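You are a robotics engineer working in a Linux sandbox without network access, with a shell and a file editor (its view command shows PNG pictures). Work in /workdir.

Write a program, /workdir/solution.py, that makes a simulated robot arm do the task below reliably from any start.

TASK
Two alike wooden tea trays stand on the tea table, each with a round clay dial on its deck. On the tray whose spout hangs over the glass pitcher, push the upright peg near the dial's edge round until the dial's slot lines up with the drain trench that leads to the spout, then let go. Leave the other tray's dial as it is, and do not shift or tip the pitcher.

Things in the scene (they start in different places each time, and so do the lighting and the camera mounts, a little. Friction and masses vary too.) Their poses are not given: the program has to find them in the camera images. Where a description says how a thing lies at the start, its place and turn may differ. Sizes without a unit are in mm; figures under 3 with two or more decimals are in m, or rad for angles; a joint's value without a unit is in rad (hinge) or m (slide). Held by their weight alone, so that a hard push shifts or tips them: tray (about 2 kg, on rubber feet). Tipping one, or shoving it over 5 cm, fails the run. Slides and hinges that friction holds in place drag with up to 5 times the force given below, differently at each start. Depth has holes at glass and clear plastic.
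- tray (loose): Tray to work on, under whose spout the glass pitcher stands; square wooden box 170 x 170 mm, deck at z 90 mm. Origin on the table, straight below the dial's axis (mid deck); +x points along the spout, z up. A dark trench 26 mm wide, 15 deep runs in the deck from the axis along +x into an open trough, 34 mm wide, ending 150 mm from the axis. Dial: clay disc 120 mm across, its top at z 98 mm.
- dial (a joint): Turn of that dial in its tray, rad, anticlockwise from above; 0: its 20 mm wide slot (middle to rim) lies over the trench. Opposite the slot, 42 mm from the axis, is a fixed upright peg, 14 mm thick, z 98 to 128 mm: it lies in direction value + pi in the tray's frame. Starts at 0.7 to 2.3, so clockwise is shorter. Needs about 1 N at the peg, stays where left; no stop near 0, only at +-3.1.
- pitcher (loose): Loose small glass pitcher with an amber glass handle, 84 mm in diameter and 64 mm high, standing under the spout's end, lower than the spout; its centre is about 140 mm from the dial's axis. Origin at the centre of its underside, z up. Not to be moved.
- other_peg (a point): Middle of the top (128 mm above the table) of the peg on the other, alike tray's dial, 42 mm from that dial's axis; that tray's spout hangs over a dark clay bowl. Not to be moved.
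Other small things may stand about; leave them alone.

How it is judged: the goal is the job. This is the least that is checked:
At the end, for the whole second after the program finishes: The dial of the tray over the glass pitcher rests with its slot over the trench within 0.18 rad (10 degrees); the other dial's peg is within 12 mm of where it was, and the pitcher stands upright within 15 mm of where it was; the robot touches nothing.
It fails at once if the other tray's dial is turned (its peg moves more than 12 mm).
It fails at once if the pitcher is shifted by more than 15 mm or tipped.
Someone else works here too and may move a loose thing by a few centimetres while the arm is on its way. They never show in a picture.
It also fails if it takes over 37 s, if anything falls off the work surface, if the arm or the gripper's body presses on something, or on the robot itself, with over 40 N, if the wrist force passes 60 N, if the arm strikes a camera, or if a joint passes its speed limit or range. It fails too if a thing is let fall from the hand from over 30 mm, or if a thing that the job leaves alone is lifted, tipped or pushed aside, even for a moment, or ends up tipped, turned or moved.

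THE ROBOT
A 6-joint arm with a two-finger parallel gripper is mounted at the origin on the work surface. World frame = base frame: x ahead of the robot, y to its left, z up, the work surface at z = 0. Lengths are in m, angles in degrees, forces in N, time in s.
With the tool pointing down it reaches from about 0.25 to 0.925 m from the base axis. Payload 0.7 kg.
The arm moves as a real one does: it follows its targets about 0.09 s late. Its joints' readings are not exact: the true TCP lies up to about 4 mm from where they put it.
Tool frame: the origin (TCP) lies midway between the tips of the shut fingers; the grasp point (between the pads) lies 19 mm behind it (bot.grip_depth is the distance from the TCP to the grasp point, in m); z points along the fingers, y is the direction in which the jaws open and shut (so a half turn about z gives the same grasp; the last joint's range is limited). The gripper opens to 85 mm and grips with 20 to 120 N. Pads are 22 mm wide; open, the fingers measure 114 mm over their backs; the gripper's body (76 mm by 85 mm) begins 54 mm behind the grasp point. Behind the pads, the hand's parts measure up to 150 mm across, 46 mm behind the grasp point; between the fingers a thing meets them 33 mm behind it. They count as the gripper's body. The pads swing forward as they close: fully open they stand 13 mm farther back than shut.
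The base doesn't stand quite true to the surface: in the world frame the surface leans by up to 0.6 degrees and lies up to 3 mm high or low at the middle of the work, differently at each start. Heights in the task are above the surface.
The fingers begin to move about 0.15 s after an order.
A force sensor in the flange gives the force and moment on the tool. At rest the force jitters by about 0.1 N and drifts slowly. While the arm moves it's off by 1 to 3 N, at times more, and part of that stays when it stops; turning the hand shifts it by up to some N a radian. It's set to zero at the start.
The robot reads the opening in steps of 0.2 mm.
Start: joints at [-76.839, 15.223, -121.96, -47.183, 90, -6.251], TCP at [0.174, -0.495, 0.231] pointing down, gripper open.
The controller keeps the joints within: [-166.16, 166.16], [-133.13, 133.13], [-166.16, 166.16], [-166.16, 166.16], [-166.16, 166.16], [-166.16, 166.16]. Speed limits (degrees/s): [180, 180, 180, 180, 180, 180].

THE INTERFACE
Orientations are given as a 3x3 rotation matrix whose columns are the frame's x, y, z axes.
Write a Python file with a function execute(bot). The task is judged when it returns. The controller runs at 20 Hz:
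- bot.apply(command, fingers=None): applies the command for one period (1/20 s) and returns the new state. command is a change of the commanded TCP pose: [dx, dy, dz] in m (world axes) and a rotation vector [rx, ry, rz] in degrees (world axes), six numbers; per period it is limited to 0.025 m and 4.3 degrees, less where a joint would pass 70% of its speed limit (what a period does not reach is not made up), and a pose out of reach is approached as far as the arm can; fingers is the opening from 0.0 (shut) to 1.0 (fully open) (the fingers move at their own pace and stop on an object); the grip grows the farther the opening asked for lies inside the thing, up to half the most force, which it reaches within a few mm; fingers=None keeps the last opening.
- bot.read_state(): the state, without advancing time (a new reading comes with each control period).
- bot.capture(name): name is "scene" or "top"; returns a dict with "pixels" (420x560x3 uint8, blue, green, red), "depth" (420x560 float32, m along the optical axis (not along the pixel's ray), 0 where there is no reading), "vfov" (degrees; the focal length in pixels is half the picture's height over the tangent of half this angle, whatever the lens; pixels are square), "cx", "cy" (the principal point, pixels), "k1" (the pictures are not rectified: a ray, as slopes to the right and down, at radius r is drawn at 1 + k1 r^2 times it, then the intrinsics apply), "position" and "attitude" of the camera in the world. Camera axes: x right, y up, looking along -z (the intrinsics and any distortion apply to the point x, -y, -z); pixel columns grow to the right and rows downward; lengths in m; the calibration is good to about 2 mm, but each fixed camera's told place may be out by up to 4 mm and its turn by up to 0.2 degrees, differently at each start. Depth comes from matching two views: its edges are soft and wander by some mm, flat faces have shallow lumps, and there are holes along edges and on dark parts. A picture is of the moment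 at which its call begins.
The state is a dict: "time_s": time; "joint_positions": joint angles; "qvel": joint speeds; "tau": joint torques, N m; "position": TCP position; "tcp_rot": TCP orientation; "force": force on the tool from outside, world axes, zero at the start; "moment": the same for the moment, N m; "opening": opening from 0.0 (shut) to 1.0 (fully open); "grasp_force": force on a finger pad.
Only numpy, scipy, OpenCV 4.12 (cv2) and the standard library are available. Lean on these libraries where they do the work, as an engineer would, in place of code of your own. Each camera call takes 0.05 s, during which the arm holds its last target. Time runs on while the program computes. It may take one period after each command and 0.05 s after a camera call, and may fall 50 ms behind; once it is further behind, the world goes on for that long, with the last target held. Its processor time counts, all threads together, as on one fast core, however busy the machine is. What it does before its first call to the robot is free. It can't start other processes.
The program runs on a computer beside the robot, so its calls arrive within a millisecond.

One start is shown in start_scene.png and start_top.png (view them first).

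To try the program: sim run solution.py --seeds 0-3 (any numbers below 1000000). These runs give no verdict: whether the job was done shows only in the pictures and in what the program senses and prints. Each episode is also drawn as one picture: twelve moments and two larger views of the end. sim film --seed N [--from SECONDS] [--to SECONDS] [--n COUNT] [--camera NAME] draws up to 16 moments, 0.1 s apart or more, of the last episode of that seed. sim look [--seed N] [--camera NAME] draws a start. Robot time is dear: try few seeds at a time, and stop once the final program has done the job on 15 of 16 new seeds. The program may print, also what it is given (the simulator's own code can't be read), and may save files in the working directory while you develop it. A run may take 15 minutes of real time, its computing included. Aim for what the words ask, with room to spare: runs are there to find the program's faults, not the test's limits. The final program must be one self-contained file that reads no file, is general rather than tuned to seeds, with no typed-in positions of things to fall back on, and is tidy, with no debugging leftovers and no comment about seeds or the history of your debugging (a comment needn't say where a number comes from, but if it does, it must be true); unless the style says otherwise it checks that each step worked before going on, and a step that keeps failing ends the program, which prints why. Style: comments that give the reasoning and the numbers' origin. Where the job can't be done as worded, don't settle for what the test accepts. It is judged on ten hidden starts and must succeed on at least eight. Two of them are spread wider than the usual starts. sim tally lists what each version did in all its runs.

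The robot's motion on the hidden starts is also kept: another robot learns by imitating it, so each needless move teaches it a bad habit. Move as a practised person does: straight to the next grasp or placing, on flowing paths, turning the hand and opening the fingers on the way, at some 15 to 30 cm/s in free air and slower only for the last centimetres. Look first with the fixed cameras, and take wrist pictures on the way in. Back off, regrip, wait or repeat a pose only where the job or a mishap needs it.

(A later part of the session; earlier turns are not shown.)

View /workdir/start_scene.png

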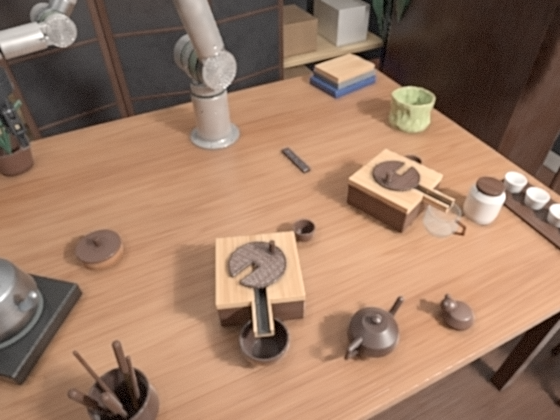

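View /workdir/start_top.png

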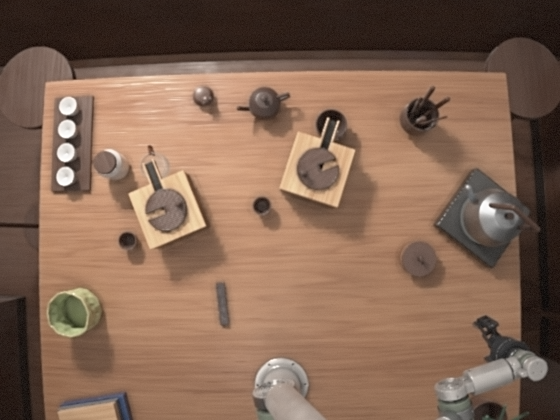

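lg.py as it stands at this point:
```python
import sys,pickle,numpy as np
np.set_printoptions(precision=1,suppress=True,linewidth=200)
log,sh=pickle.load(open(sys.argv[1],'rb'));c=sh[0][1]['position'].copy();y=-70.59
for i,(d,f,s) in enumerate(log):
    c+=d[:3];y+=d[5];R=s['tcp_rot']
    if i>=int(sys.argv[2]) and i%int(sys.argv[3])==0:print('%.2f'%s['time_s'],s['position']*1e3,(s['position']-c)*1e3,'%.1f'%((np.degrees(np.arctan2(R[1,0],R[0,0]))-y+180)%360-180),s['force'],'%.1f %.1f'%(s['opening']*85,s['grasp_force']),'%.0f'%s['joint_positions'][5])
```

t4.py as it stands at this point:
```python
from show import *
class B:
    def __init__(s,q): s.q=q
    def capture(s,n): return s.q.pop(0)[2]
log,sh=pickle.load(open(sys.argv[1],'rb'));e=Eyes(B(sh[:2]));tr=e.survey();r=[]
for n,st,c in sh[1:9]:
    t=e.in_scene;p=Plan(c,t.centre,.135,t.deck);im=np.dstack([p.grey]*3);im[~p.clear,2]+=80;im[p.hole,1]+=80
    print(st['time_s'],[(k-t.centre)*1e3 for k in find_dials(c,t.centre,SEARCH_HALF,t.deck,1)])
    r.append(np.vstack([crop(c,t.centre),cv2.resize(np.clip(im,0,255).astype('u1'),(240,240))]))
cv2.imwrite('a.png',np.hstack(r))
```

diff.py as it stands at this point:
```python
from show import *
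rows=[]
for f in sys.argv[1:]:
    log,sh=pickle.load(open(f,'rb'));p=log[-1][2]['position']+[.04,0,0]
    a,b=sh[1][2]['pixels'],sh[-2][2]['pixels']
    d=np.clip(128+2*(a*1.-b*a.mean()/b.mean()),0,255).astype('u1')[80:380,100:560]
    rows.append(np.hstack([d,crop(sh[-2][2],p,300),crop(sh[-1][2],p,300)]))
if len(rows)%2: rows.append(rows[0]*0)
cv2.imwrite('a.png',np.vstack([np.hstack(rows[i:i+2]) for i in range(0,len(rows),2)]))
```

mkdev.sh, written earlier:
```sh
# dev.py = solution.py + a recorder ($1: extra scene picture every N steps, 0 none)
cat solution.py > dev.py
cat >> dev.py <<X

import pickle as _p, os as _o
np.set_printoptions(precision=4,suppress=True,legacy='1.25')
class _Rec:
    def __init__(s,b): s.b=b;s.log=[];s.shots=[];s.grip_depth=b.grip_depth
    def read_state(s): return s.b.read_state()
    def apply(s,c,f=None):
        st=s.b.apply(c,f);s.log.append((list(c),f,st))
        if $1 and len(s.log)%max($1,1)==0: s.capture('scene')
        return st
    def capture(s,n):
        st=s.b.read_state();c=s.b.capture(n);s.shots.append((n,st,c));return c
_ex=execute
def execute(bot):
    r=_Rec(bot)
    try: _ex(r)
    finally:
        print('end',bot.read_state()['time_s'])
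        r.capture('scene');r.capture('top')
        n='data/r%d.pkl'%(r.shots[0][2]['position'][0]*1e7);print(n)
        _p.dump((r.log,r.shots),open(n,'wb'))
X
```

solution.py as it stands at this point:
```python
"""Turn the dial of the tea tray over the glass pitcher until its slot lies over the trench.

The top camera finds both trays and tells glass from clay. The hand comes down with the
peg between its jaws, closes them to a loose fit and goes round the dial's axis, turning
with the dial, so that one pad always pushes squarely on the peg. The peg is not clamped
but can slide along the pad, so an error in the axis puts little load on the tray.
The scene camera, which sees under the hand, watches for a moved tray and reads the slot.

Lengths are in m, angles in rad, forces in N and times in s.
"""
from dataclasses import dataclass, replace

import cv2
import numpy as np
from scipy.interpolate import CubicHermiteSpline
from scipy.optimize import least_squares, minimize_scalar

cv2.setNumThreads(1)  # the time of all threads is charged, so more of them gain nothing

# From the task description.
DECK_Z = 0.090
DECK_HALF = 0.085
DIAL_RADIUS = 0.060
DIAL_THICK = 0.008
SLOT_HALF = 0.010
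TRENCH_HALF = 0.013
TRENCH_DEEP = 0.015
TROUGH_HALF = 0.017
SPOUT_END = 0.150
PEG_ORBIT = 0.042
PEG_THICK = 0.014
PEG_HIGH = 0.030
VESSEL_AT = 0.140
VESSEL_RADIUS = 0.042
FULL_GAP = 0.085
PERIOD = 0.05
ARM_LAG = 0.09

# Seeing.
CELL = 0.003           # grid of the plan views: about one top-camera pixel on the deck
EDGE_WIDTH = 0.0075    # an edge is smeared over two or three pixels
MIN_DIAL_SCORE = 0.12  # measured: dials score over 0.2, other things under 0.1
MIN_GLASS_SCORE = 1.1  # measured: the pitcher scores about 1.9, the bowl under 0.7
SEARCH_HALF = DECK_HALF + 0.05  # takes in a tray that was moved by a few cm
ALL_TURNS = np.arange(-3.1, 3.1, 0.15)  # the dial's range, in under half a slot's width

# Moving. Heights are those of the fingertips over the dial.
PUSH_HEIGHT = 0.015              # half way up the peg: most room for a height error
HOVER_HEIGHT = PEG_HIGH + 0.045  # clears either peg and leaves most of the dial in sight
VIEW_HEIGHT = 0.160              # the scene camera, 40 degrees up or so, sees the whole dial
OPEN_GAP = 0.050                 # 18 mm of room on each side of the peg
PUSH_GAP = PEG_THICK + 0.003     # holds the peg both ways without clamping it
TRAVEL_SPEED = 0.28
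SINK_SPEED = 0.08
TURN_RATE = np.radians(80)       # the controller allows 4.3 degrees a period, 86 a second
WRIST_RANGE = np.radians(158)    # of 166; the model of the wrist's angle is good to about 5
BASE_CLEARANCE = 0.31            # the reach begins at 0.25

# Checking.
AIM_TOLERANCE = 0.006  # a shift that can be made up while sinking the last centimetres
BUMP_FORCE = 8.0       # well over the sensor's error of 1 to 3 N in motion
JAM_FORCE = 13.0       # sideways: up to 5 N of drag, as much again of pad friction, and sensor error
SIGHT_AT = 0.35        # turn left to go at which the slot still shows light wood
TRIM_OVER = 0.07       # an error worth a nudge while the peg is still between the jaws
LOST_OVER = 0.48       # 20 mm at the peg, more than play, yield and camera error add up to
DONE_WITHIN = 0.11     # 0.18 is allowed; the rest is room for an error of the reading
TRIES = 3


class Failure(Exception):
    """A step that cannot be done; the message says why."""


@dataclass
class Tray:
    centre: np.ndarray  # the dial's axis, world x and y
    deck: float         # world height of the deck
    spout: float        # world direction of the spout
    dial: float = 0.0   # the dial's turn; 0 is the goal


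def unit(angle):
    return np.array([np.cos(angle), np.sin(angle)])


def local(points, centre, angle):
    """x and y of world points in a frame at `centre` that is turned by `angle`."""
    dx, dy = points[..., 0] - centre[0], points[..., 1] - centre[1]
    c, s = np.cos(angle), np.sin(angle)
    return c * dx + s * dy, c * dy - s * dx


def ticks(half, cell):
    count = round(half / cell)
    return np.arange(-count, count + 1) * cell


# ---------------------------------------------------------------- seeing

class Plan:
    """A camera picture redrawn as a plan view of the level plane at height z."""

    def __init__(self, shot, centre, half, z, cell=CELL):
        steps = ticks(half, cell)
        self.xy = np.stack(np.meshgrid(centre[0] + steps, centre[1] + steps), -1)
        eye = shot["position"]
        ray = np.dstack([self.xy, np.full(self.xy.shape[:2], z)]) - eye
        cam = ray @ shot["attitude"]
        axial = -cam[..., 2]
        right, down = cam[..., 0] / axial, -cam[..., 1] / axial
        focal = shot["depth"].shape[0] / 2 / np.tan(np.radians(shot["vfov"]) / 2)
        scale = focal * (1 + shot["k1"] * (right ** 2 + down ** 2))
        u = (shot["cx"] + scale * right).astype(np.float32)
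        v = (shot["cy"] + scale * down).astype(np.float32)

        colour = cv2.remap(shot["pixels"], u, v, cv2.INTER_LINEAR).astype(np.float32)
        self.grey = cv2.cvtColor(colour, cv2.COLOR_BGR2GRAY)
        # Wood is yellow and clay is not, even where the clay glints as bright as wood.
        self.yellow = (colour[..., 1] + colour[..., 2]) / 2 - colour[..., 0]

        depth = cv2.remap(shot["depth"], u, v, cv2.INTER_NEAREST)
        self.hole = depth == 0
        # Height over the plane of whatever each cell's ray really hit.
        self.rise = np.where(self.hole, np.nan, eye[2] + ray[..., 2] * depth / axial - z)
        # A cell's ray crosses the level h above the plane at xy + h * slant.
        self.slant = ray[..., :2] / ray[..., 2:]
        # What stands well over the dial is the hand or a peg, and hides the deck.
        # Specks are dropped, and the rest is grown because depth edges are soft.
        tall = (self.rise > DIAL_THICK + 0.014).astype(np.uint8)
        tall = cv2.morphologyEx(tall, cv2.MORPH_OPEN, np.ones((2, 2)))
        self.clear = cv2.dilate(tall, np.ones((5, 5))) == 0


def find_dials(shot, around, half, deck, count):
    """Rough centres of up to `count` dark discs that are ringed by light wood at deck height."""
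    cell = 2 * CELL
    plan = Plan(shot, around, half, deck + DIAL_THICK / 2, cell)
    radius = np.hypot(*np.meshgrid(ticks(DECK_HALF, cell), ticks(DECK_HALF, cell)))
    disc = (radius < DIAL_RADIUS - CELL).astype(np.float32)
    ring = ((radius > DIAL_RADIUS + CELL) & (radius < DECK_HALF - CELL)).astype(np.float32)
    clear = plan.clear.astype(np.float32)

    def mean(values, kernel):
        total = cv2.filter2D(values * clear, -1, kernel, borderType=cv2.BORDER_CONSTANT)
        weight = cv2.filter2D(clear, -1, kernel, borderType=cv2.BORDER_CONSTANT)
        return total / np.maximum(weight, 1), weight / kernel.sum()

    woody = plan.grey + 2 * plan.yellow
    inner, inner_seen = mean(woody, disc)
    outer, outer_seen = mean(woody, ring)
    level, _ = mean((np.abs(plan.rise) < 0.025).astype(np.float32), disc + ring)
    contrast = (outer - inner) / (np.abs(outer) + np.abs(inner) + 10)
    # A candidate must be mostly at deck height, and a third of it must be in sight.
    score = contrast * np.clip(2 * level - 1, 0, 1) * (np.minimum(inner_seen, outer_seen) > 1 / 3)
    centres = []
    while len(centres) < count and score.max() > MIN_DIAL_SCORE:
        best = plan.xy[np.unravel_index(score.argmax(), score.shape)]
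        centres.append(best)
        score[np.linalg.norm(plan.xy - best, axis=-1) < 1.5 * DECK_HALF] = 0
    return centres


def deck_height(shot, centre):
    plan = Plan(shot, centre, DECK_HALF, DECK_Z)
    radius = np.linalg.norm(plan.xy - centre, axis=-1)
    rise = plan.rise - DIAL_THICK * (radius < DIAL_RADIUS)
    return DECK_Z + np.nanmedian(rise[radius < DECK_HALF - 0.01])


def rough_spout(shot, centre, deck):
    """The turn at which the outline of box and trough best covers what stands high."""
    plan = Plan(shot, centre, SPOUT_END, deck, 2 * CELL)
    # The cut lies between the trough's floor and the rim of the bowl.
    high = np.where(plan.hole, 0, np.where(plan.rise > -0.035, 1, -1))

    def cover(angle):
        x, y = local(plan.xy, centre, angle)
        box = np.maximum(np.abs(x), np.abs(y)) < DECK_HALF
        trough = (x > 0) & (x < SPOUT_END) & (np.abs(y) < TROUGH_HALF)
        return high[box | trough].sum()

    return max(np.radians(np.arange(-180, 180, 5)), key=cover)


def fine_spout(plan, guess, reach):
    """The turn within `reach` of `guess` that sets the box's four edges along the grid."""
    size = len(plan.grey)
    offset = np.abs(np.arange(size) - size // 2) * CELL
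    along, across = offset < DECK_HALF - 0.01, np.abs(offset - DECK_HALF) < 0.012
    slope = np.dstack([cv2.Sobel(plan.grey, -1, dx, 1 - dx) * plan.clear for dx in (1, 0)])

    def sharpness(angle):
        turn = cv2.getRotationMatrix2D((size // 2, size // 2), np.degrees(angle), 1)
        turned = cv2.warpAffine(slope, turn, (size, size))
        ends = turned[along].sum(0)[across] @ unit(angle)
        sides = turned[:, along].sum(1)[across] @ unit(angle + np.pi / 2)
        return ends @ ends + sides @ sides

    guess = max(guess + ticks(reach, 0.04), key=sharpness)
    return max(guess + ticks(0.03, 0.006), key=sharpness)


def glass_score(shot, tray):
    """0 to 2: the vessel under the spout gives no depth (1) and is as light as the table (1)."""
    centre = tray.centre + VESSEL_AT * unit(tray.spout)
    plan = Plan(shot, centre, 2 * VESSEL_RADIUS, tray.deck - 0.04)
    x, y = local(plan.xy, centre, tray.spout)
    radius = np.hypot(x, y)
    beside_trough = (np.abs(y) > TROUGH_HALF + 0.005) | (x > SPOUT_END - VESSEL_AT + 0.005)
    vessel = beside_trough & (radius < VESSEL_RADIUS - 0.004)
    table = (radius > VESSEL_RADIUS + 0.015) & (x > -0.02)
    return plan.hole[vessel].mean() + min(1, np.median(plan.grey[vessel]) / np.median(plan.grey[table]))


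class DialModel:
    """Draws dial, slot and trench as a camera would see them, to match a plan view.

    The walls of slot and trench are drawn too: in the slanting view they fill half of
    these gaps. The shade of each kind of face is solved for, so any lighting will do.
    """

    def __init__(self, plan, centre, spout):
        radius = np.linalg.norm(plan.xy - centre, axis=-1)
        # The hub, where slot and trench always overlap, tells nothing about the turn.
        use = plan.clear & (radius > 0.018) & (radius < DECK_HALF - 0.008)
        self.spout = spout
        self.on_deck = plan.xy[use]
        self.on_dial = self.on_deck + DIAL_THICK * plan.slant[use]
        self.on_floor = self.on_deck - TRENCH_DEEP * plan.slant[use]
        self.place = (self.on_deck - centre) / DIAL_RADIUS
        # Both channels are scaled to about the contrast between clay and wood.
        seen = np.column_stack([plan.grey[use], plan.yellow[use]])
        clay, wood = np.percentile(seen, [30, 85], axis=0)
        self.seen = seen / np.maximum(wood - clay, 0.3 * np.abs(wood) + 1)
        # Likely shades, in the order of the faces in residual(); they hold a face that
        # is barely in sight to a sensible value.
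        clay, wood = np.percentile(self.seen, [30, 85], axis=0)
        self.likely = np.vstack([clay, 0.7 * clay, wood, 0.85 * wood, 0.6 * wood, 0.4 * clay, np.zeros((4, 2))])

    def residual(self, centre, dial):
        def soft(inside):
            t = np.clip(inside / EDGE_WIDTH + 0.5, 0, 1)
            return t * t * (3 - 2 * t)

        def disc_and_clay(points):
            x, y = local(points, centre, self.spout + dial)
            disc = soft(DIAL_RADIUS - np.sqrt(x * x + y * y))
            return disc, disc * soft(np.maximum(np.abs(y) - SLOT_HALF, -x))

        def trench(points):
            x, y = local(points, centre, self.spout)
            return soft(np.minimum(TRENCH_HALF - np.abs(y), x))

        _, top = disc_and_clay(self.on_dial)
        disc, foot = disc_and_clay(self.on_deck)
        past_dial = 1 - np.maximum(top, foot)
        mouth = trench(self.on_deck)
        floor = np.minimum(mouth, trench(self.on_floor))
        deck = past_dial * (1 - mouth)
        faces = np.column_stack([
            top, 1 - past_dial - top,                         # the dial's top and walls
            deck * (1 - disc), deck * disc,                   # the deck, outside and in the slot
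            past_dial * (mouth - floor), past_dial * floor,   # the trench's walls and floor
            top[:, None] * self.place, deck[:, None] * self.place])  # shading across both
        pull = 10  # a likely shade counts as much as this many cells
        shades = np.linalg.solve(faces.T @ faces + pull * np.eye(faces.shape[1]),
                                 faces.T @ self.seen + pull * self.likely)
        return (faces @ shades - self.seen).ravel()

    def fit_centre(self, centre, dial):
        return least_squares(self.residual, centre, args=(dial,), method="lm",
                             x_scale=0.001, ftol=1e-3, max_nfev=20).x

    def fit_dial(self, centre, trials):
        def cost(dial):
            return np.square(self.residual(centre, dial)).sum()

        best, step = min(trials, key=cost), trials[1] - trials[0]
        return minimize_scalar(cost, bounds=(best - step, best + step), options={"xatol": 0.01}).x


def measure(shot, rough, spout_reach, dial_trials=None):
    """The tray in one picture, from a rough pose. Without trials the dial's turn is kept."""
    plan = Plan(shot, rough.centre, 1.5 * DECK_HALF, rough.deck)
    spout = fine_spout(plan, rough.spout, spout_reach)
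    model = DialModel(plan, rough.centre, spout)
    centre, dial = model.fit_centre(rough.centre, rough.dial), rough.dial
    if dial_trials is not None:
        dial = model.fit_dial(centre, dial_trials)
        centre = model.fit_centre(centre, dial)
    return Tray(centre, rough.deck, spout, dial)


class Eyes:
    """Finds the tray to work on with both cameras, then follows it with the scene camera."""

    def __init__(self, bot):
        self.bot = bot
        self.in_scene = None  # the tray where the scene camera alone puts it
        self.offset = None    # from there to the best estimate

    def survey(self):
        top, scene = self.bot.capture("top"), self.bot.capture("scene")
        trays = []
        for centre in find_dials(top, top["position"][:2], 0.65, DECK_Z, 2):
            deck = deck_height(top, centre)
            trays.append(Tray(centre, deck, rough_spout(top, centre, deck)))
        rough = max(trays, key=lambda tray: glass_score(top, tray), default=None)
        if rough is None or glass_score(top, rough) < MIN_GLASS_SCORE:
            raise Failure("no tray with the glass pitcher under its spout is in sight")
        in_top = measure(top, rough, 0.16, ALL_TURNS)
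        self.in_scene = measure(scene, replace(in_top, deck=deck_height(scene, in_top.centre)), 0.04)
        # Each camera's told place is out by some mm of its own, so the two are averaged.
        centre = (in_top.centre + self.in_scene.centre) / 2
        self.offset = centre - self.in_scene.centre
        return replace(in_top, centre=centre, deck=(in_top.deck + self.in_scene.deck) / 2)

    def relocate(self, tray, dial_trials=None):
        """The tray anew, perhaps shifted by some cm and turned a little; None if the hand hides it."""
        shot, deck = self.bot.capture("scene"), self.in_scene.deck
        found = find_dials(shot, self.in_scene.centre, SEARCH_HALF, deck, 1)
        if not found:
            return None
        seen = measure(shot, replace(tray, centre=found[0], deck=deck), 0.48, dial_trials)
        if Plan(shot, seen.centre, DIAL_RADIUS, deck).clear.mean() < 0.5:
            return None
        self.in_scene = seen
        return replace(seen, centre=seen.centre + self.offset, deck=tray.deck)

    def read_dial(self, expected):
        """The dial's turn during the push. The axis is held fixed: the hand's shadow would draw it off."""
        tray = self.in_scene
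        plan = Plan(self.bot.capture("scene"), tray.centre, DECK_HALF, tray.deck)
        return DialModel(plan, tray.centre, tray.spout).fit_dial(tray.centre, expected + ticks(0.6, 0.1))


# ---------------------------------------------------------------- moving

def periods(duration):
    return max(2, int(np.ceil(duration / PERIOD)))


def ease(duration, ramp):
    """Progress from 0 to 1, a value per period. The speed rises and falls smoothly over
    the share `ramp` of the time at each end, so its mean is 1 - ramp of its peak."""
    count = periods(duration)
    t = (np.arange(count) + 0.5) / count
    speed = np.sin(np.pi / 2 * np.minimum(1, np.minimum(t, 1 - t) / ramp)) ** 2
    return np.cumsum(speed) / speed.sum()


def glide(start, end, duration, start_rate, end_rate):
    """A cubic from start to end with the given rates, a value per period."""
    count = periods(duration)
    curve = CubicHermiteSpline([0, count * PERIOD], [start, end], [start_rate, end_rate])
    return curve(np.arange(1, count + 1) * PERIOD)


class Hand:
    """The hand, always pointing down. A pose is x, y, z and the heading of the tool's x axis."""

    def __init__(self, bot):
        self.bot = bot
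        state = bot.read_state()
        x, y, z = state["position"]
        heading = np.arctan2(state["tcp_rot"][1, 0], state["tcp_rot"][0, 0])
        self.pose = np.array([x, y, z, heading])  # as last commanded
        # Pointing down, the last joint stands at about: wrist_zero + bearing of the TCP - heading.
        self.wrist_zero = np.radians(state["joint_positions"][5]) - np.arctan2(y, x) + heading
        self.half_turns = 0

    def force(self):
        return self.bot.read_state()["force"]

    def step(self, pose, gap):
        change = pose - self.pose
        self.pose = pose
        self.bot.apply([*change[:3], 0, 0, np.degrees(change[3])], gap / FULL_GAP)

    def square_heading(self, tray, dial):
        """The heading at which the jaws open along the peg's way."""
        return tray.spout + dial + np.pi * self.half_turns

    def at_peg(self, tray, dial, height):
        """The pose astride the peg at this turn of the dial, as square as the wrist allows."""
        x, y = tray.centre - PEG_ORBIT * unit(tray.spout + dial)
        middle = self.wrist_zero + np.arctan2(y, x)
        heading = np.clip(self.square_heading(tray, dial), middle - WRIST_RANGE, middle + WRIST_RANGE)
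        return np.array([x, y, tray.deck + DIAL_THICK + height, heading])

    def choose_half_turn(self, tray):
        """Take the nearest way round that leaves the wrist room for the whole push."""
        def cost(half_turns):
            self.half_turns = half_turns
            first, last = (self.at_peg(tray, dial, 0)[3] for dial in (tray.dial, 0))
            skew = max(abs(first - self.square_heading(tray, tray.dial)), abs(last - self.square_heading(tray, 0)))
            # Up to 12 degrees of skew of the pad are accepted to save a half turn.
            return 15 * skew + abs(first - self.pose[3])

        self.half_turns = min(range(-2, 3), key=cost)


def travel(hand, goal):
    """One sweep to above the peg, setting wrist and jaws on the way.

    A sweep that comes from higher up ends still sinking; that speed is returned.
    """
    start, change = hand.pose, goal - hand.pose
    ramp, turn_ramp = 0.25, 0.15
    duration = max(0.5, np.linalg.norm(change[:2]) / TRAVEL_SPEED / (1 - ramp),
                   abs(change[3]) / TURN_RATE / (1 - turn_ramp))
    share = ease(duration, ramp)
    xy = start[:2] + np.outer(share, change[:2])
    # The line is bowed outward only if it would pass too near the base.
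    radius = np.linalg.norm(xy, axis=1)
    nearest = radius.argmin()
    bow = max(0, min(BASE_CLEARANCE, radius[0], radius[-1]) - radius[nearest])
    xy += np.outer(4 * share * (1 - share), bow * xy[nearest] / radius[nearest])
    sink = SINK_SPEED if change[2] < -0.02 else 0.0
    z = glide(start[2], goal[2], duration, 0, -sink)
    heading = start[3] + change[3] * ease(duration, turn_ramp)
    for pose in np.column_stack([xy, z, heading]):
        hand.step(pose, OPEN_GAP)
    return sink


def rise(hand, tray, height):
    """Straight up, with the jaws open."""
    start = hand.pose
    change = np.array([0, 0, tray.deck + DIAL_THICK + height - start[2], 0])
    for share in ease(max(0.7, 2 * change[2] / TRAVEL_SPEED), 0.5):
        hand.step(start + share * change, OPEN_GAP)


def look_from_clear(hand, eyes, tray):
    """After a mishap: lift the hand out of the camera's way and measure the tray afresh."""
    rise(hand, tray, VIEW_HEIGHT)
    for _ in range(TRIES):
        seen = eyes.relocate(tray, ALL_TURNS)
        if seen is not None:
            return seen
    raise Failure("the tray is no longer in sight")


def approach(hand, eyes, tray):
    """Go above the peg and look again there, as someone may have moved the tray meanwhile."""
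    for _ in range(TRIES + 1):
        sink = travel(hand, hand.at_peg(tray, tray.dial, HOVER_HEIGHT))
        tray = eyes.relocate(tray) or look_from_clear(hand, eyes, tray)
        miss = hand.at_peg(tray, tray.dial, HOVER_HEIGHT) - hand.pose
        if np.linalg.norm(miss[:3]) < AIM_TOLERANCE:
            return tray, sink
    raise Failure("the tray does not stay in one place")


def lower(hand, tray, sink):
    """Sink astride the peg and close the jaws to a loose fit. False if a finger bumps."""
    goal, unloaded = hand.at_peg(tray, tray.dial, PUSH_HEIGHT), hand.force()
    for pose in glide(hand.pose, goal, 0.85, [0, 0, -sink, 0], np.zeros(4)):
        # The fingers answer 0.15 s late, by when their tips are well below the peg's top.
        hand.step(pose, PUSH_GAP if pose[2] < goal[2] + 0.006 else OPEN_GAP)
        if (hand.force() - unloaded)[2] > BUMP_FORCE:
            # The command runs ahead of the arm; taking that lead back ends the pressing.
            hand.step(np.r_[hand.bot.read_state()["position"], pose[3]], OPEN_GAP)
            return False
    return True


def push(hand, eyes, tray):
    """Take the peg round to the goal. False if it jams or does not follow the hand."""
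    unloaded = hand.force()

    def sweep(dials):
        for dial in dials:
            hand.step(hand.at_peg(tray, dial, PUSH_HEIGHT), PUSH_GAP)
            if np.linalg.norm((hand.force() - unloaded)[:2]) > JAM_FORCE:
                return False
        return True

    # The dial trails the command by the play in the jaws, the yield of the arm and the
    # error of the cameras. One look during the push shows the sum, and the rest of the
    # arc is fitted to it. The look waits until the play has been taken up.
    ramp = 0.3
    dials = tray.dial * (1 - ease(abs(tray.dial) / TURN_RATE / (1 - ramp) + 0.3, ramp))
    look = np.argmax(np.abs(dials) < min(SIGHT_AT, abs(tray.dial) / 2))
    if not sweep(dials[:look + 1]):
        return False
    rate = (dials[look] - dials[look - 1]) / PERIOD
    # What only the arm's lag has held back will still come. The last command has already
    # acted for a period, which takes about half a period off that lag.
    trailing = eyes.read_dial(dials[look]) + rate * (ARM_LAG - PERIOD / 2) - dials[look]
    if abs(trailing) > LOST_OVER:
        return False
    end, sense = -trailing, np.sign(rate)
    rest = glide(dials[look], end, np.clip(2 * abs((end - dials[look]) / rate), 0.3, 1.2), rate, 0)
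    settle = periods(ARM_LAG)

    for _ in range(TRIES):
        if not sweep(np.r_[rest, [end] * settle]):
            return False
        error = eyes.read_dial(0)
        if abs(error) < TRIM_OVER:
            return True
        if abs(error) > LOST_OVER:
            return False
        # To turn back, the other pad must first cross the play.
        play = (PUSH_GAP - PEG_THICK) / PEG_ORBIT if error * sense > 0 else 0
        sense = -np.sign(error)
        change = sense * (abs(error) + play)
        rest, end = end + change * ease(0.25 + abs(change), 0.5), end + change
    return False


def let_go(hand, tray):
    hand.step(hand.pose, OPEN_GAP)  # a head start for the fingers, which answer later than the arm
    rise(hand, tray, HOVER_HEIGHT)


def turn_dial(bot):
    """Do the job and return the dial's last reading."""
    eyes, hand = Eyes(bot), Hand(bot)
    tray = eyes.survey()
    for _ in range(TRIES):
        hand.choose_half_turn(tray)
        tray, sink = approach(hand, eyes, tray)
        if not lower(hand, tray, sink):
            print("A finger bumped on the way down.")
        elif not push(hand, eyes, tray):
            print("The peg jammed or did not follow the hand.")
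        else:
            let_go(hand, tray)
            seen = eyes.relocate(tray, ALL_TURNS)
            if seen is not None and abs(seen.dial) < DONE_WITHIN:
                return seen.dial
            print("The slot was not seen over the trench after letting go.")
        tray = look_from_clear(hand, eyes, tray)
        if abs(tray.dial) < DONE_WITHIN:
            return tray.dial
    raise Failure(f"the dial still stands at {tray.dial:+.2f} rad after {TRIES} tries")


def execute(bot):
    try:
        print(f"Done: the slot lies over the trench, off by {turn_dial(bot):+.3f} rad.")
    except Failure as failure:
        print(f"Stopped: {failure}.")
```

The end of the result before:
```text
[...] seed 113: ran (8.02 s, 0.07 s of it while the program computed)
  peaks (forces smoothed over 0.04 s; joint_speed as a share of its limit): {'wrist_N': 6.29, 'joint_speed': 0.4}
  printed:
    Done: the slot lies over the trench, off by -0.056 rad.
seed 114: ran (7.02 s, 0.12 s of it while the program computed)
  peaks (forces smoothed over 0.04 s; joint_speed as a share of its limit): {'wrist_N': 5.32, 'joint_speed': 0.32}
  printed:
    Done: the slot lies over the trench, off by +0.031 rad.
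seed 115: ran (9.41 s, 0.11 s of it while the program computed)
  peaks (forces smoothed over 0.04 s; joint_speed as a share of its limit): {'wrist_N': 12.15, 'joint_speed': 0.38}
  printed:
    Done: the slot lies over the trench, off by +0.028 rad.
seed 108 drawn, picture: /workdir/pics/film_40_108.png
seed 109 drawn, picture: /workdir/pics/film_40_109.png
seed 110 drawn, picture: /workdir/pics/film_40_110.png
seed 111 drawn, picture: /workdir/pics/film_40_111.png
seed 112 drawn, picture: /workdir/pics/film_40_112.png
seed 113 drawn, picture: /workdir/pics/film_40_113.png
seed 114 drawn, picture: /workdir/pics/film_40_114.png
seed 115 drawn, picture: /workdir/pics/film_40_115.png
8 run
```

```bash
cd /workdir; sh mkdev.sh 0; sim run dev.py --seeds 106-107 | tee o.txt; for f in $(grep -o 'data/r.*pkl' o.txt); do python3 lg.py $f 56 3 | head -40; python3 t4.py $f; cp a.png a_$(basename $f).png; done; python3 -c "
import cv2,glob,numpy as np
cv2.imwrite('a.png',np.vstack([cv2.imread(f) for f in glob.glob('a_r*.png')]))"
```

View /workdir/a.png

```text
seed 106: ran (10.8 s)
  peaks (forces smoothed over 0.04 s; joint_speed as a share of its limit): {'wrist_N': 11.01, 'joint_speed': 0.37}
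  printed:
    survey 0.00+0.10  [ 0.5124 -0.1822  0.0934 -0.1745  1.3286]
    relocate 2.15+0.05  [ 0.5124 -0.1822  0.0934 -0.1625  1.3286]
    The peg jammed or did not follow the hand.
    relocate 5.25+0.05  [ 0.5132 -0.1818  0.0934 -0.1625  0.5642]
    relocate 5.80+0.05  [ 0.5133 -0.1818  0.0934 -0.1625  0.5642]
    read_dial 7.20+0.05 0.2373113857658032 0.5958916754269225
    read_dial 8.55+0.05 0 0.023606797749978974
    relocate 9.35+0.05  [ 0.5151 -0.182   0.0934 -0.1625  0.0234]
    Done: the slot lies over the trench, off by +0.023 rad.
    end 9.4
    data/r4419245.pkl
seed 107: ran (14.6 s)
  peaks (forces smoothed over 0.04 s; joint_speed as a share of its limit): {'wrist_N': 6.01, 'joint_speed': 0.36}
  printed:
    survey 0.00+0.10  [0.6111 0.1994 0.0832 0.04   1.1838]
    relocate 3.85+0.05  [0.611  0.1994 0.0832 0.04   1.1838]
    read_dial 5.75+0.05 0.34638848844111475 0.6871359302841529
    read_dial 7.05+0.05 0 -0.13565486741061417
    read_dial 7.70+0.05 0 -0.11163158004575434
    read_dial 8.25+0.05 0 0.12360679774997899
    The peg jammed or did not follow the hand.
    relocate 9.35+0.05  [0.6111 0.1991 0.0832 0.04   0.1746]
    relocate 9.90+0.05  [0.611  0.1992 0.0832 0.04   0.1746]
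    read_dial 11.10+0.05 0.06234263509499751 0.29621186871730587
    read_dial 12.35+0.05 0 -0.04272539693342827
    relocate 13.15+0.05  [0.6111 0.1989 0.0832 0.04   0.0011]
    Done: the slot lies over the trench, off by +0.001 rad.
    end 13.2
    data/r4500207.pkl
seed 106 drawn, picture: /workdir/pics/film_42_106.png
seed 107 drawn, picture: /workdir/pics/film_42_107.png
2 run
3.05 [ 495.7 -221.   117.7] [-0.1 -0.2  1.2] -0.0 [ 2.2 -1.4  1.7] 36.9 0.0 83
3.20 [ 495.7 -221.   116.6] [ 0.3 -0.4  0.2] 0.6 [-1.7  0.5  3.2] 17.1 2.0 83
3.35 [ 494.6 -220.4  116. ] [ 1.8 -1.  -0.4] 2.5 [ 2.2 -0.9  1.4] 16.9 0.0 85
3.50 [ 491.6 -218.5  114.8] [ 3.7 -2.2 -1.7] 4.7 [ 8.7 -0.7  0.7] 16.9 2.0 91
3.65 [ 486.6 -215.2  114.7] [ 4.  -3.4 -1.7] 5.4 [ 7.8 -5.   0.2] 16.9 2.3 100
3.80 [ 481.3 -210.7  114.8] [ 3.3 -4.4 -1.7] 5.3 [ 5.2 -7.2  1.4] 16.9 2.6 110
3.95 [ 476.8 -205.6  114.7] [ 2.3 -5.3 -1.7] 5.3 [  4.6 -10.1   1.2] 16.9 2.9 120
4.10 [ 473.2 -199.9  114.7] [ 1.2 -6.2 -1.7] 5.3 [  0.3 -11.5   2.4] 16.9 3.4 130
4.25 [ 470.5 -193.8  114.6] [-0.4 -4.6 -1.9] 2.2 [ -0.7 -12.7   5.1] 16.9 3.7 139
4.40 [ 470.5 -190.4  115.7] [-0.5 -1.2 -6.8] 0.1 [ 4.1 -4.2  0. ] 23.0 0.0 142
4.55 [ 467.3 -187.6  125.9] [ -3.7   1.6 -18.8] 0.1 [ 4.  -2.1 -2.3] 45.1 0.0 142
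4.70 [ 467.5 -187.6  155.3] [ -3.4   1.6 -26.8] 0.1 [ 2.1 -4.6 -1.6] 50.0 0.0 142
4.85 [ 468.4 -188.   196. ] [ -2.6   1.2 -26. ] 0.1 [ 4.  -3.8  1.1] 50.0 0.0 142
5.00 [ 469.2 -188.3  233.1] [ -1.8   0.8 -16.9] 0.1 [ 3.3 -2.9  2.5] 50.0 0.0 142
5.15 [ 469.4 -188.5  254.1] [-1.5  0.7 -6.6] 0.1 [ 3.6 -3.5  1.1] 50.0 0.0 142
5.35 [ 470.1 -188.7  259.9] [-0.9  0.6  0.5] -0.3 [ 2.9 -3.  -0. ] 50.0 0.0 142
5.50 [ 474.2 -190.9  257. ] [ 2.   1.5 21.6] -2.5 [ 2.1 -2.7  2.1] 50.0 0.0 139
5.65 [ 476.6 -192.4  226.6] [ 2.9  3.7 25.9] -2.3 [ 3.  -1.9  1.6] 50.0 0.0 135
5.80 [ 477.6 -195.1  192.7] [ 3.   3.1 16.2] -1.2 [ 4.7 -2.3  2.2] 50.0 0.0 130
6.00 [ 477.6 -196.8  174.6] [ 3.   1.4 11.3] 0.3 [ 3.7 -2.8  1.3] 50.0 0.0 128
6.15 [ 476.5 -197.5  160.2] [ 1.9  0.7 11. ] 0.2 [ 3.6 -3.6  0.3] 50.0 0.0 128
6.30 [ 476.4 -197.7  145.9] [ 1.8  0.5 10.1] 0.1 [ 3.3 -2.9  1.3] 50.0 0.0 128
6.45 [ 476.  -197.8  132.7] [1.4 0.4 7.9] 0.1 [ 3.4 -3.2  0.2] 50.0 0.0 128
6.60 [ 475.2 -198.1  122.1] [0.5 0.1 4.2] 0.0 [ 2.9 -2.3  0.6] 50.0 0.0 128
6.75 [ 474.7 -198.3  117.1] [ 0.1 -0.2  0.7] 0.1 [ 4.  -2.4  0.3] 29.4 0.0 128
6.90 [ 474.2 -197.7  116.5] [ 0.5 -1.9  0.1] 2.4 [ 2.2 -0.   4.3] 17.1 1.6 129
7.05 [ 471.9 -196.4  115.4] [-0.3 -5.9 -1. ] 3.9 [ 3.7 -3.9 -0.5] 16.9 0.0 135
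7.20 [ 470.8 -192.9  114.7] [-0.6 -8.  -1.7] 3.9 [ 2.5 -9.1  0.8] 16.9 2.6 143
7.40 [ 469.7 -188.4  114.7] [-1.6 -8.7 -1.8] 3.3 [  0.4 -10.9   5.1] 16.9 3.4 151
7.55 [ 469.2 -183.8  114.5] [-2.6 -8.7 -2. ] -0.2 [ -2.8 -12.3   5.2] 16.9 4.0 157
7.70 [ 469.4 -179.2  114. ] [-3.2 -7.9 -2.5] -0.7 [ -2.4 -10.    4.5] 16.9 3.4 158
7.85 [ 470.  -175.4  113.6] [-3.5 -7.2 -2.8] -0.7 [ -3.1 -10.1   2.7] 16.9 3.0 158
8.00 [ 470.8 -172.5  113.5] [-3.6 -6.5 -3. ] -0.6 [ -2.9 -10.    0.9] 16.9 2.7 158
8.15 [ 471.5 -170.3  113.4] [-3.6 -6.  -3. ] -0.6 [-1.8 -8.9  0.6] 16.9 2.6 158
8.30 [ 472.1 -168.9  113.4] [-3.5 -5.5 -3. ] -0.5 [-0.9 -8.8  0.1] 16.9 2.4 158
8.45 [ 472.3 -168.1  113.4] [-3.3 -5.1 -3. ] -0.5 [-1.6 -8.5  0.2] 16.9 2.3 158
8.65 [ 472.4 -168.   113.4] [-3.3 -5.  -3. ] -0.5 [-1.8 -8.8  0.6] 16.9 2.4 158
8.80 [ 472.9 -167.1  113.9] [-2.8 -4.1 -6. ] -0.4 [ 3.  -5.1 -0.5] 23.0 0.0 158
8.95 [ 471.6 -164.1  122.4] [ -4.1  -1.1 -15.5] -0.2 [ 2.4 -3.1 -1.5] 45.1 0.0 158
9.10 [ 472.6 -163.8  146. ] [ -3.1  -0.8 -16.5] -0.1 [ 3.5 -4.6 -0.6] 50.0 0.0 158
0.05 [array([6., 0.])]
2.15 [array([0., 0.])]
5.25 [array([0., 0.])]
5.8 [array([0., 0.])]
7.2 [array([0., 0.])]
8.55 [array([0., 0.])]
9.35 [array([0., 0.])]
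9.4 [array([0., 0.])]
3.00 [525.2  49.9 220.5] [-14.3 -21.1   5.1] -3.8 [ 1.8  4.7 -0.2] 50.0 0.0 -42
3.15 [547.3  83.8 215. ] [-13.  -19.4   5.8] -3.8 [-2.   5.  -0.8] 50.0 0.0 -45
3.30 [566.6 113.7 208.4] [-10.5 -15.6   6.3] -3.8 [-1.  6. -1.] 50.0 0.0 -49
3.45 [581.3 136.4 200.7] [ -7.3 -10.8   6.9] -3.4 [ 0.1  5.8 -0.9] 50.0 0.0 -53
3.60 [589.3 150.3 191.1] [-5.4 -6.3  6.7] -2.2 [-0.5  5.4  0.6] 50.0 0.0 -57
3.75 [594.1 156.9 181.5] [-2.6 -2.8  7.5] -0.8 [0.3 7.  1.6] 50.0 0.0 -60
3.95 [598.5 159.3 169. ] [ 1.7 -0.6  6.9] -0.1 [-0.2  5.1  0.7] 50.0 0.0 -60
4.10 [598.6 159.6 158.7] [ 1.8 -0.3 10.2] -0.0 [-1.1  5.9  1.8] 50.0 0.0 -60
4.25 [597.4 159.5 143. ] [ 0.6 -0.4  8.6] -0.0 [0.5 6.6 1.1] 50.0 0.0 -60
4.40 [597.  159.6 128.8] [ 0.2 -0.3  7.2] 0.0 [-0.9  4.4  0.9] 50.0 0.0 -60
4.55 [596.8 159.6 116.9] [ 0.1 -0.3  5.2] 0.0 [-0.5  4.7 -1. ] 50.0 0.0 -60
4.70 [596.7 159.6 109. ] [-0.  -0.3  2.4] 0.0 [-0.2  5.2 -0.3] 44.2 0.0 -60
4.85 [596.4 159.6 106.4] [-0.1 -0.3  0.1] 0.2 [-4.7  5.5  2.4] 21.8 1.3 -60
5.00 [596.  159.9 106.2] [ 1.5 -0.9 -0. ] 2.0 [-0.4  5.3  1. ] 16.9 0.0 -59
5.15 [592.6 161.2 104.5] [ 2.9 -2.  -1.8] 4.3 [2.3 3.8 2.5] 16.9 1.1 -54
5.30 [588.  163.6 103.8] [ 3.9 -3.5 -2.4] 5.1 [1.7 1.7 3.1] 16.9 1.7 -45
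5.45 [582.3 167.3 103.4] [ 3.1 -4.6 -2.8] 5.2 [1.9 0.4 2.4] 16.9 2.0 -35
5.60 [577.3 172.2 103. ] [ 2.1 -5.2 -3.2] 5.1 [-0.7 -0.6  1.3] 16.9 2.1 -25
5.75 [573.2 178.  102.6] [ 1.1 -5.6 -3.6] 5.1 [-0.7 -1.9  2.2] 16.9 2.1 -15
5.95 [570.1 184.3 102.3] [-0.  -5.4 -4. ] 4.5 [ 1.2 -0.6  1.2] 16.9 2.1 -5
6.10 [568.1 190.1 102.2] [-1.1 -5.  -4. ] 4.0 [-1.8 -1.  -0.1] 16.9 2.0 3
6.25 [566.5 195.1 102.2] [-2.5 -4.6 -4. ] 3.4 [ 0.2  0.1 -0.8] 16.9 1.7 10
6.40 [565.5 199.2 102.5] [-3.6 -4.1 -3.8] 2.7 [ 0.5  0.4 -2. ] 16.9 1.2 16
6.55 [565.6 202.5 103.1] [-3.9 -3.5 -3.2] 2.0 [ 0.  -0.1 -3. ] 16.9 1.3 21
6.70 [566.1 204.9 103.8] [-3.8 -3.  -2.4] 1.4 [-0.3  1.  -2.3] 16.9 1.3 25
6.85 [567.2 206.7 104.8] [-2.8 -2.1 -1.4] 0.7 [-0.9  0.7 -1.5] 16.9 1.4 27
7.00 [569.1 208.1 106.2] [-1.  -0.9 -0.1] 0.1 [-0.7  0.4 -1.9] 16.9 1.3 28
7.20 [569.8 208.5 106.7] [-0.2 -0.1  0.4] -0.5 [-1.2  1.6 -1.9] 16.9 1.3 28
7.35 [569.9 208.7 106.8] [0.5 4.  0.5] -3.2 [ 1.5  3.  -0.4] 16.9 0.2 25
7.50 [570.8 207.7 107.2] [1.8 6.9 0.9] -2.2 [2.4 3.  0.3] 16.9 0.0 19
7.65 [570.8 205.9 106.9] [1.8 5.6 0.6] 0.1 [2.  6.3 1.6] 16.9 1.0 16
7.85 [569.4 202.9 105.6] [ 0.4  2.9 -0.6] -0.3 [4.2 6.1 1.6] 16.9 1.0 15
8.00 [569.  199.8 105.8] [-0.1  2.9 -0.5] -2.3 [ 4.6  6.2 -0.8] 16.9 1.0 13
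8.15 [569.2 196.7 105.8] [ 0.   1.  -0.4] -0.6 [ 3.5  5.5 -0.9] 16.9 0.9 9
8.35 [569.  195.8 106.1] [-0.2  0.1 -0.3] 0.0 [ 2.4  6.1 -1.3] 16.9 0.9 8
8.50 [569.3 195.4 107.9] [ 0.1 -0.3 -4.4] 0.0 [ 1.7  3.7 -0.7] 22.8 0.0 8
8.65 [566.1 194.3 118.1] [ -3.1  -1.4 -16.5] -0.0 [ 1.6  3.5 -1.8] 45.1 0.0 8
8.80 [566.1 194.3 147.3] [ -3.   -1.4 -24.5] -0.0 [ 3.6  5.1 -1.6] 50.0 0.0 8
8.95 [566.8 194.5 188.1] [ -2.4  -1.2 -23.6] -0.0 [ 1.6  3.7 -0.7] 50.0 0.0 8
9.10 [567.4 194.6 225.4] [ -1.7  -1.1 -14.5] -0.0 [2.6 3.9 0.2] 50.0 0.0 8
0.05 [array([ 6., -6.])]
3.85 [array([ 6., -6.])]
5.75 [array([ 6., -6.])]
7.05 [array([ 6., -6.])]
7.7 [array([ 6., -6.])]
8.25 [array([ 6., -6.])]
9.35 [array([ 6., -6.])]
9.9 [array([ 6., -6.])]
```

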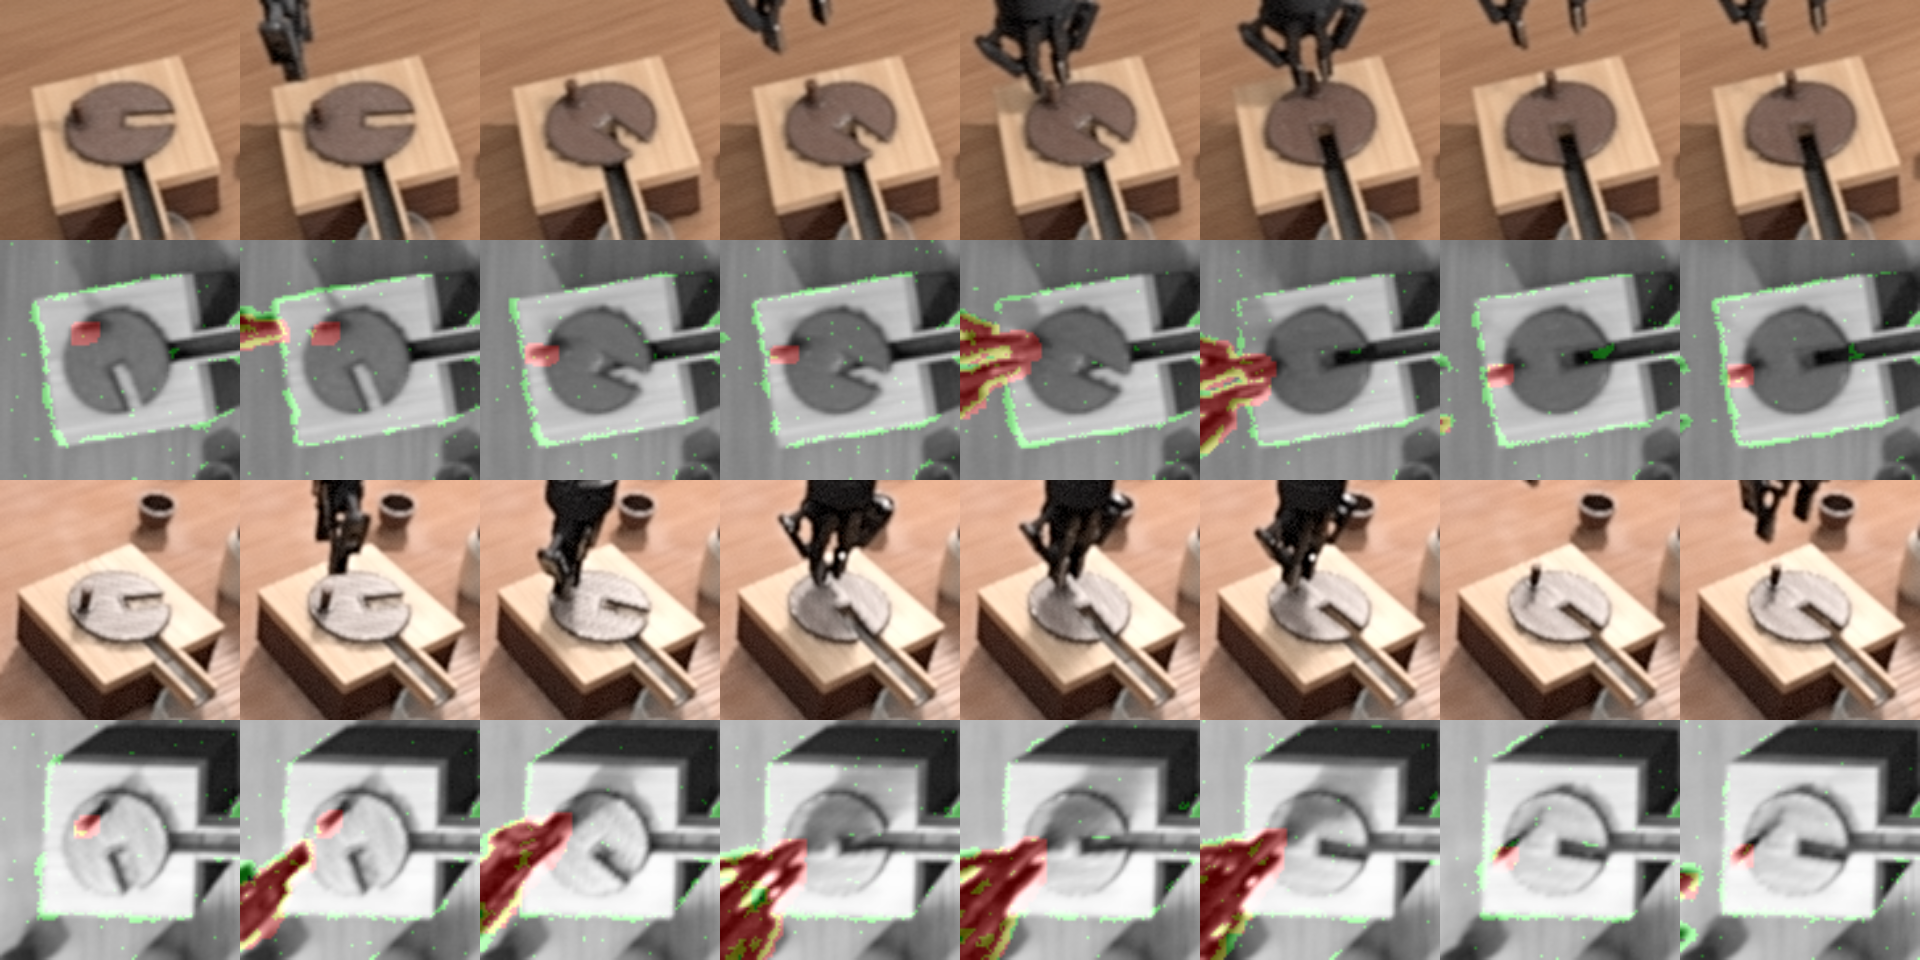

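```bash
cd /workdir; cat > t5.py <<'E'
import glob,pickle,sys,re,types
import numpy as np
np.set_printoptions(precision=3,suppress=True,linewidth=220)
src=open('solution.py').read()
def mod(*reps):
    s=src
    for a,b in reps:
        assert a in s,a
        s=s.replace(a,b)
    m=types.ModuleType('m');sys.modules['m']=m;exec(s,m.__dict__);return m
def rbf(sp,sig,pull=10):
    return [("self.place = (self.on_deck - centre) / DIAL_RADIUS",
      f"k=np.stack(np.meshgrid(ticks(.07,{sp}),ticks(.07,{sp})),-1).reshape(-1,2);k=k[np.hypot(*k.T)<.08];self.place=np.exp(-np.square(self.on_deck[:,None]-centre-k).sum(-1)/2/{sig}**2)"),
      ("np.zeros((4, 2))","np.zeros((2*len(k), 2))"),("pull = 10",f"pull = {pull}")]
V={'base':[], 'rbf35':rbf(.035,.022),'rbf35p3':rbf(.035,.022,3),'rbf25':rbf(.025,.016,3),
 'sharp':rbf(.035,.022,3)+[("EDGE_WIDTH = 0.0075","EDGE_WIDTH = 0.0055")],
 'y':rbf(.035,.022,3)+[("- self.seen).ravel()","- self.seen).dot(np.diag([1,.4])).ravel()")]}
class B:
    def __init__(s,q): s.q=q
    def capture(s,n): return s.q.pop(0)[2]
M={k:mod(*v) for k,v in V.items()};b=M['base'];E={k:[] for k in V};D={k:[] for k in V}
for f in sorted(glob.glob('data/r*.pkl')):
    log,sh=pickle.load(open(f,'rb'));e=b.Eyes(B(sh[:2]));tr=e.survey();ct=tr.centre+e.offset;zt=2*tr.deck-e.in_scene.deck
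    p=b.Plan(sh[-1][2],ct,.085,zt);vis=p.clear[28+round(.05*np.sin(tr.spout)/.003),28+round(.05*np.cos(tr.spout)/.003)]
    top=b.DialModel(p,ct,tr.spout).fit_dial(ct,b.ticks(.3,.05))
    z=min(s[1]['position'][2] for s in sh);low=[s for s in sh if s[1]['position'][2]<z+.0045 and s[0]=='scene']
    print(f[-11:],vis,'%.3f'%top,end=' | ')
    for k,m in M.items():
        e=m.Eyes(B(sh[:2]));t=e.survey();e.bot.q=[low[-1],sh[-2],sh[-2]]
        r=[e.read_dial(0),e.read_dial(0),e.relocate(t,m.ALL_TURNS).dial];print(np.array(r),end=' ')
        if vis:E[k].append(np.array(r)-top)
    print()
    if '4500207' in f:
        for k,m in M.items():
            e=m.Eyes(B(sh[:2]));t=e.survey();e.bot.q=sh[3:8]+sh[8:10];print('     ',k,t.dial,np.array([e.read_dial(x) for x in(.5,0,0,0,0,0,0)]))
for k in V: a=np.array(E[k]);print(k,a.mean(0),a.std(0),abs(a).max(0))
E
OMP_NUM_THREADS=1 python3 t5.py; python3 diff.py data/r4419245.pkl data/r4500207.pkl
```

View /workdir/a.png

```text
4344406.pkl True 0.065 | [0.046 0.044 0.04 ] [0.032 0.031 0.015] [0.024 0.024 0.001] [ 0.007  0.007 -0.003] [ 0.02   0.02  -0.005] [0.029 0.027 0.008] 
4419245.pkl True 0.050 | [0.034 0.034 0.026] [0.039 0.037 0.026] [0.041 0.038 0.019] [0.041 0.037 0.02 ] [0.034 0.032 0.015] [0.047 0.044 0.025] 
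4450548.pkl True 0.065 | [0.035 0.04  0.05 ] [0.027 0.036 0.036] [0.024 0.034 2.743] [0.524 0.524 2.754] [0.024 0.031 2.747] [0.512 0.512 2.762] 
4500207.pkl True -0.023 | [-0.045 -0.041 -0.029] [-0.046 -0.046  0.022] [-0.051 -0.051  0.139] [-0.051 -0.049  0.052] [-0.053 -0.053  0.136] [-0.046 -0.046  0.169] 
      base 1.1837566834340159 [ 0.689 -0.135 -0.111  0.124  0.144  0.145  0.293]
      rbf35 1.1940532412667224 [ 0.67  -0.133 -0.109  0.115  0.139  0.14   0.281]
      rbf35p3 1.1926156779635997 [ 0.667 -0.135 -0.107  0.124  0.143  0.144  0.28 ]
      rbf25 1.2203251711299559 [ 0.669 -0.131 -0.109  0.124  0.144  0.144  0.282]
      sharp 1.1838664378391537 [ 0.664 -0.13  -0.108  0.131  0.146  0.146  0.276]
      y 1.1915011643253997 [ 0.668 -0.128 -0.104  0.128  0.149  0.149  0.282]
4504186.pkl True 0.067 | [0.104 0.114 0.094] [0.106 0.127 0.098] [0.115 0.137 0.104] [0.124 0.153 0.117] [0.114 0.133 0.101] [0.107 0.135 0.098] 
4510399.pkl True 0.067 | [0.039 0.046 0.05 ] [0.039 0.045 0.037] [0.037 0.045 0.033] [0.033 0.041 0.034] [0.042 0.047 0.039] [0.049 0.056 0.046] 
4521073.pkl True 0.062 | [0.056 0.058 0.057] [0.055 0.055 0.051] [0.057 0.056 0.051] [0.054 0.054 0.047] [0.054 0.054 0.048] [0.066 0.066 0.06 ] 
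4533827.pkl True 0.094 | [0.049 0.056 0.061] [0.039 0.046 0.038] [0.032 0.038 0.031] [0.024 0.03  0.031] [ 0.012  0.016 -0.002] [0.049 0.056 0.045] 
4533883.pkl True 0.042 | [0.027 0.019 0.022] [0.027 0.015 0.018] [0.017 0.011 0.015] [0.019 0.01  0.015] [0.031 0.02  0.022] [0.037 0.03  0.037] 
4543395.pkl True -0.003 | [ 0.008  0.008 -0.003] [ 0.001  0.    -0.015] [-0.006 -0.009 -0.018] [-0.013 -0.017  2.159] [ 0.01   0.006 -3.15 ] [ 0.005  0.003 -0.003] 
4582075.pkl True 0.016 | [-0.042 -0.045 -0.044] [-0.045 -0.046 -0.041] [-0.046 -0.051 -0.045] [-0.053 -0.056 -0.071] [-0.048 -0.049 -0.043] [-0.046 -0.049 -0.045] 
4595080.pkl True 0.012 | [0.016 0.016 0.027] [0.013 0.012 0.021] [0.007 0.007 0.015] [0.007 0.007 0.011] [0.006 0.006 0.01 ] [0.012 0.008 0.011] 
4675811.pkl True 0.065 | [0.042 0.046 0.049] [0.039 0.043 0.04 ] [0.035 0.035 0.039] [0.027 0.031 0.042] [0.039 0.042 0.041] [0.04  0.043 0.04 ] 
4782791.pkl True 0.066 | [0.011 0.009 0.004] [ 0.003  0.003 -0.016] [-0.006 -0.005  2.401] [-0.02  -0.02   2.568] [-0.001 -0.001  2.383] [-0.004 -0.004  2.577] 
4835845.pkl True -0.005 | [-0.005 -0.006  0.001] [-0.007 -0.01  -0.007] [-0.01  -0.012 -0.009] [-0.014 -0.016 -0.013] [-0.012 -0.015 -0.012] [-0.008 -0.011 -0.004] 
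4872086.pkl True 0.002 | [0.006 0.02  0.018] [-0.     0.015  0.02 ] [-0.005  0.009  0.015] [-0.005  0.009  0.008] [-0.004  0.01   0.015] [0.002 0.013 0.026] 
4888520.pkl True 0.002 | [-0.012  0.01   0.029] [-0.008  0.011  0.075] [-0.006  0.011  0.211] [-0.003  0.011  0.188] [-0.002  0.012  0.193] [-0.002  0.014  0.251] 
base [-0.016 -0.013 -0.011] [0.023 0.026 0.025] [0.058 0.061 0.063]
rbf35 [-0.019 -0.016 -0.013] [0.025 0.029 0.039] [0.064 0.063 0.082]
rbf35p3 [-0.023 -0.019  0.3  ] [0.028 0.032 0.811] [0.072 0.072 2.678]
rbf25 [0.003 0.007 0.43 ] [0.118 0.119 0.942] [0.458 0.458 2.689]
sharp [-0.022 -0.02   0.111] [0.031 0.033 1.146] [0.083 0.079 3.147]
y [0.012 0.015 0.321] [0.112 0.112 0.838] [0.447 0.447 2.697]
```

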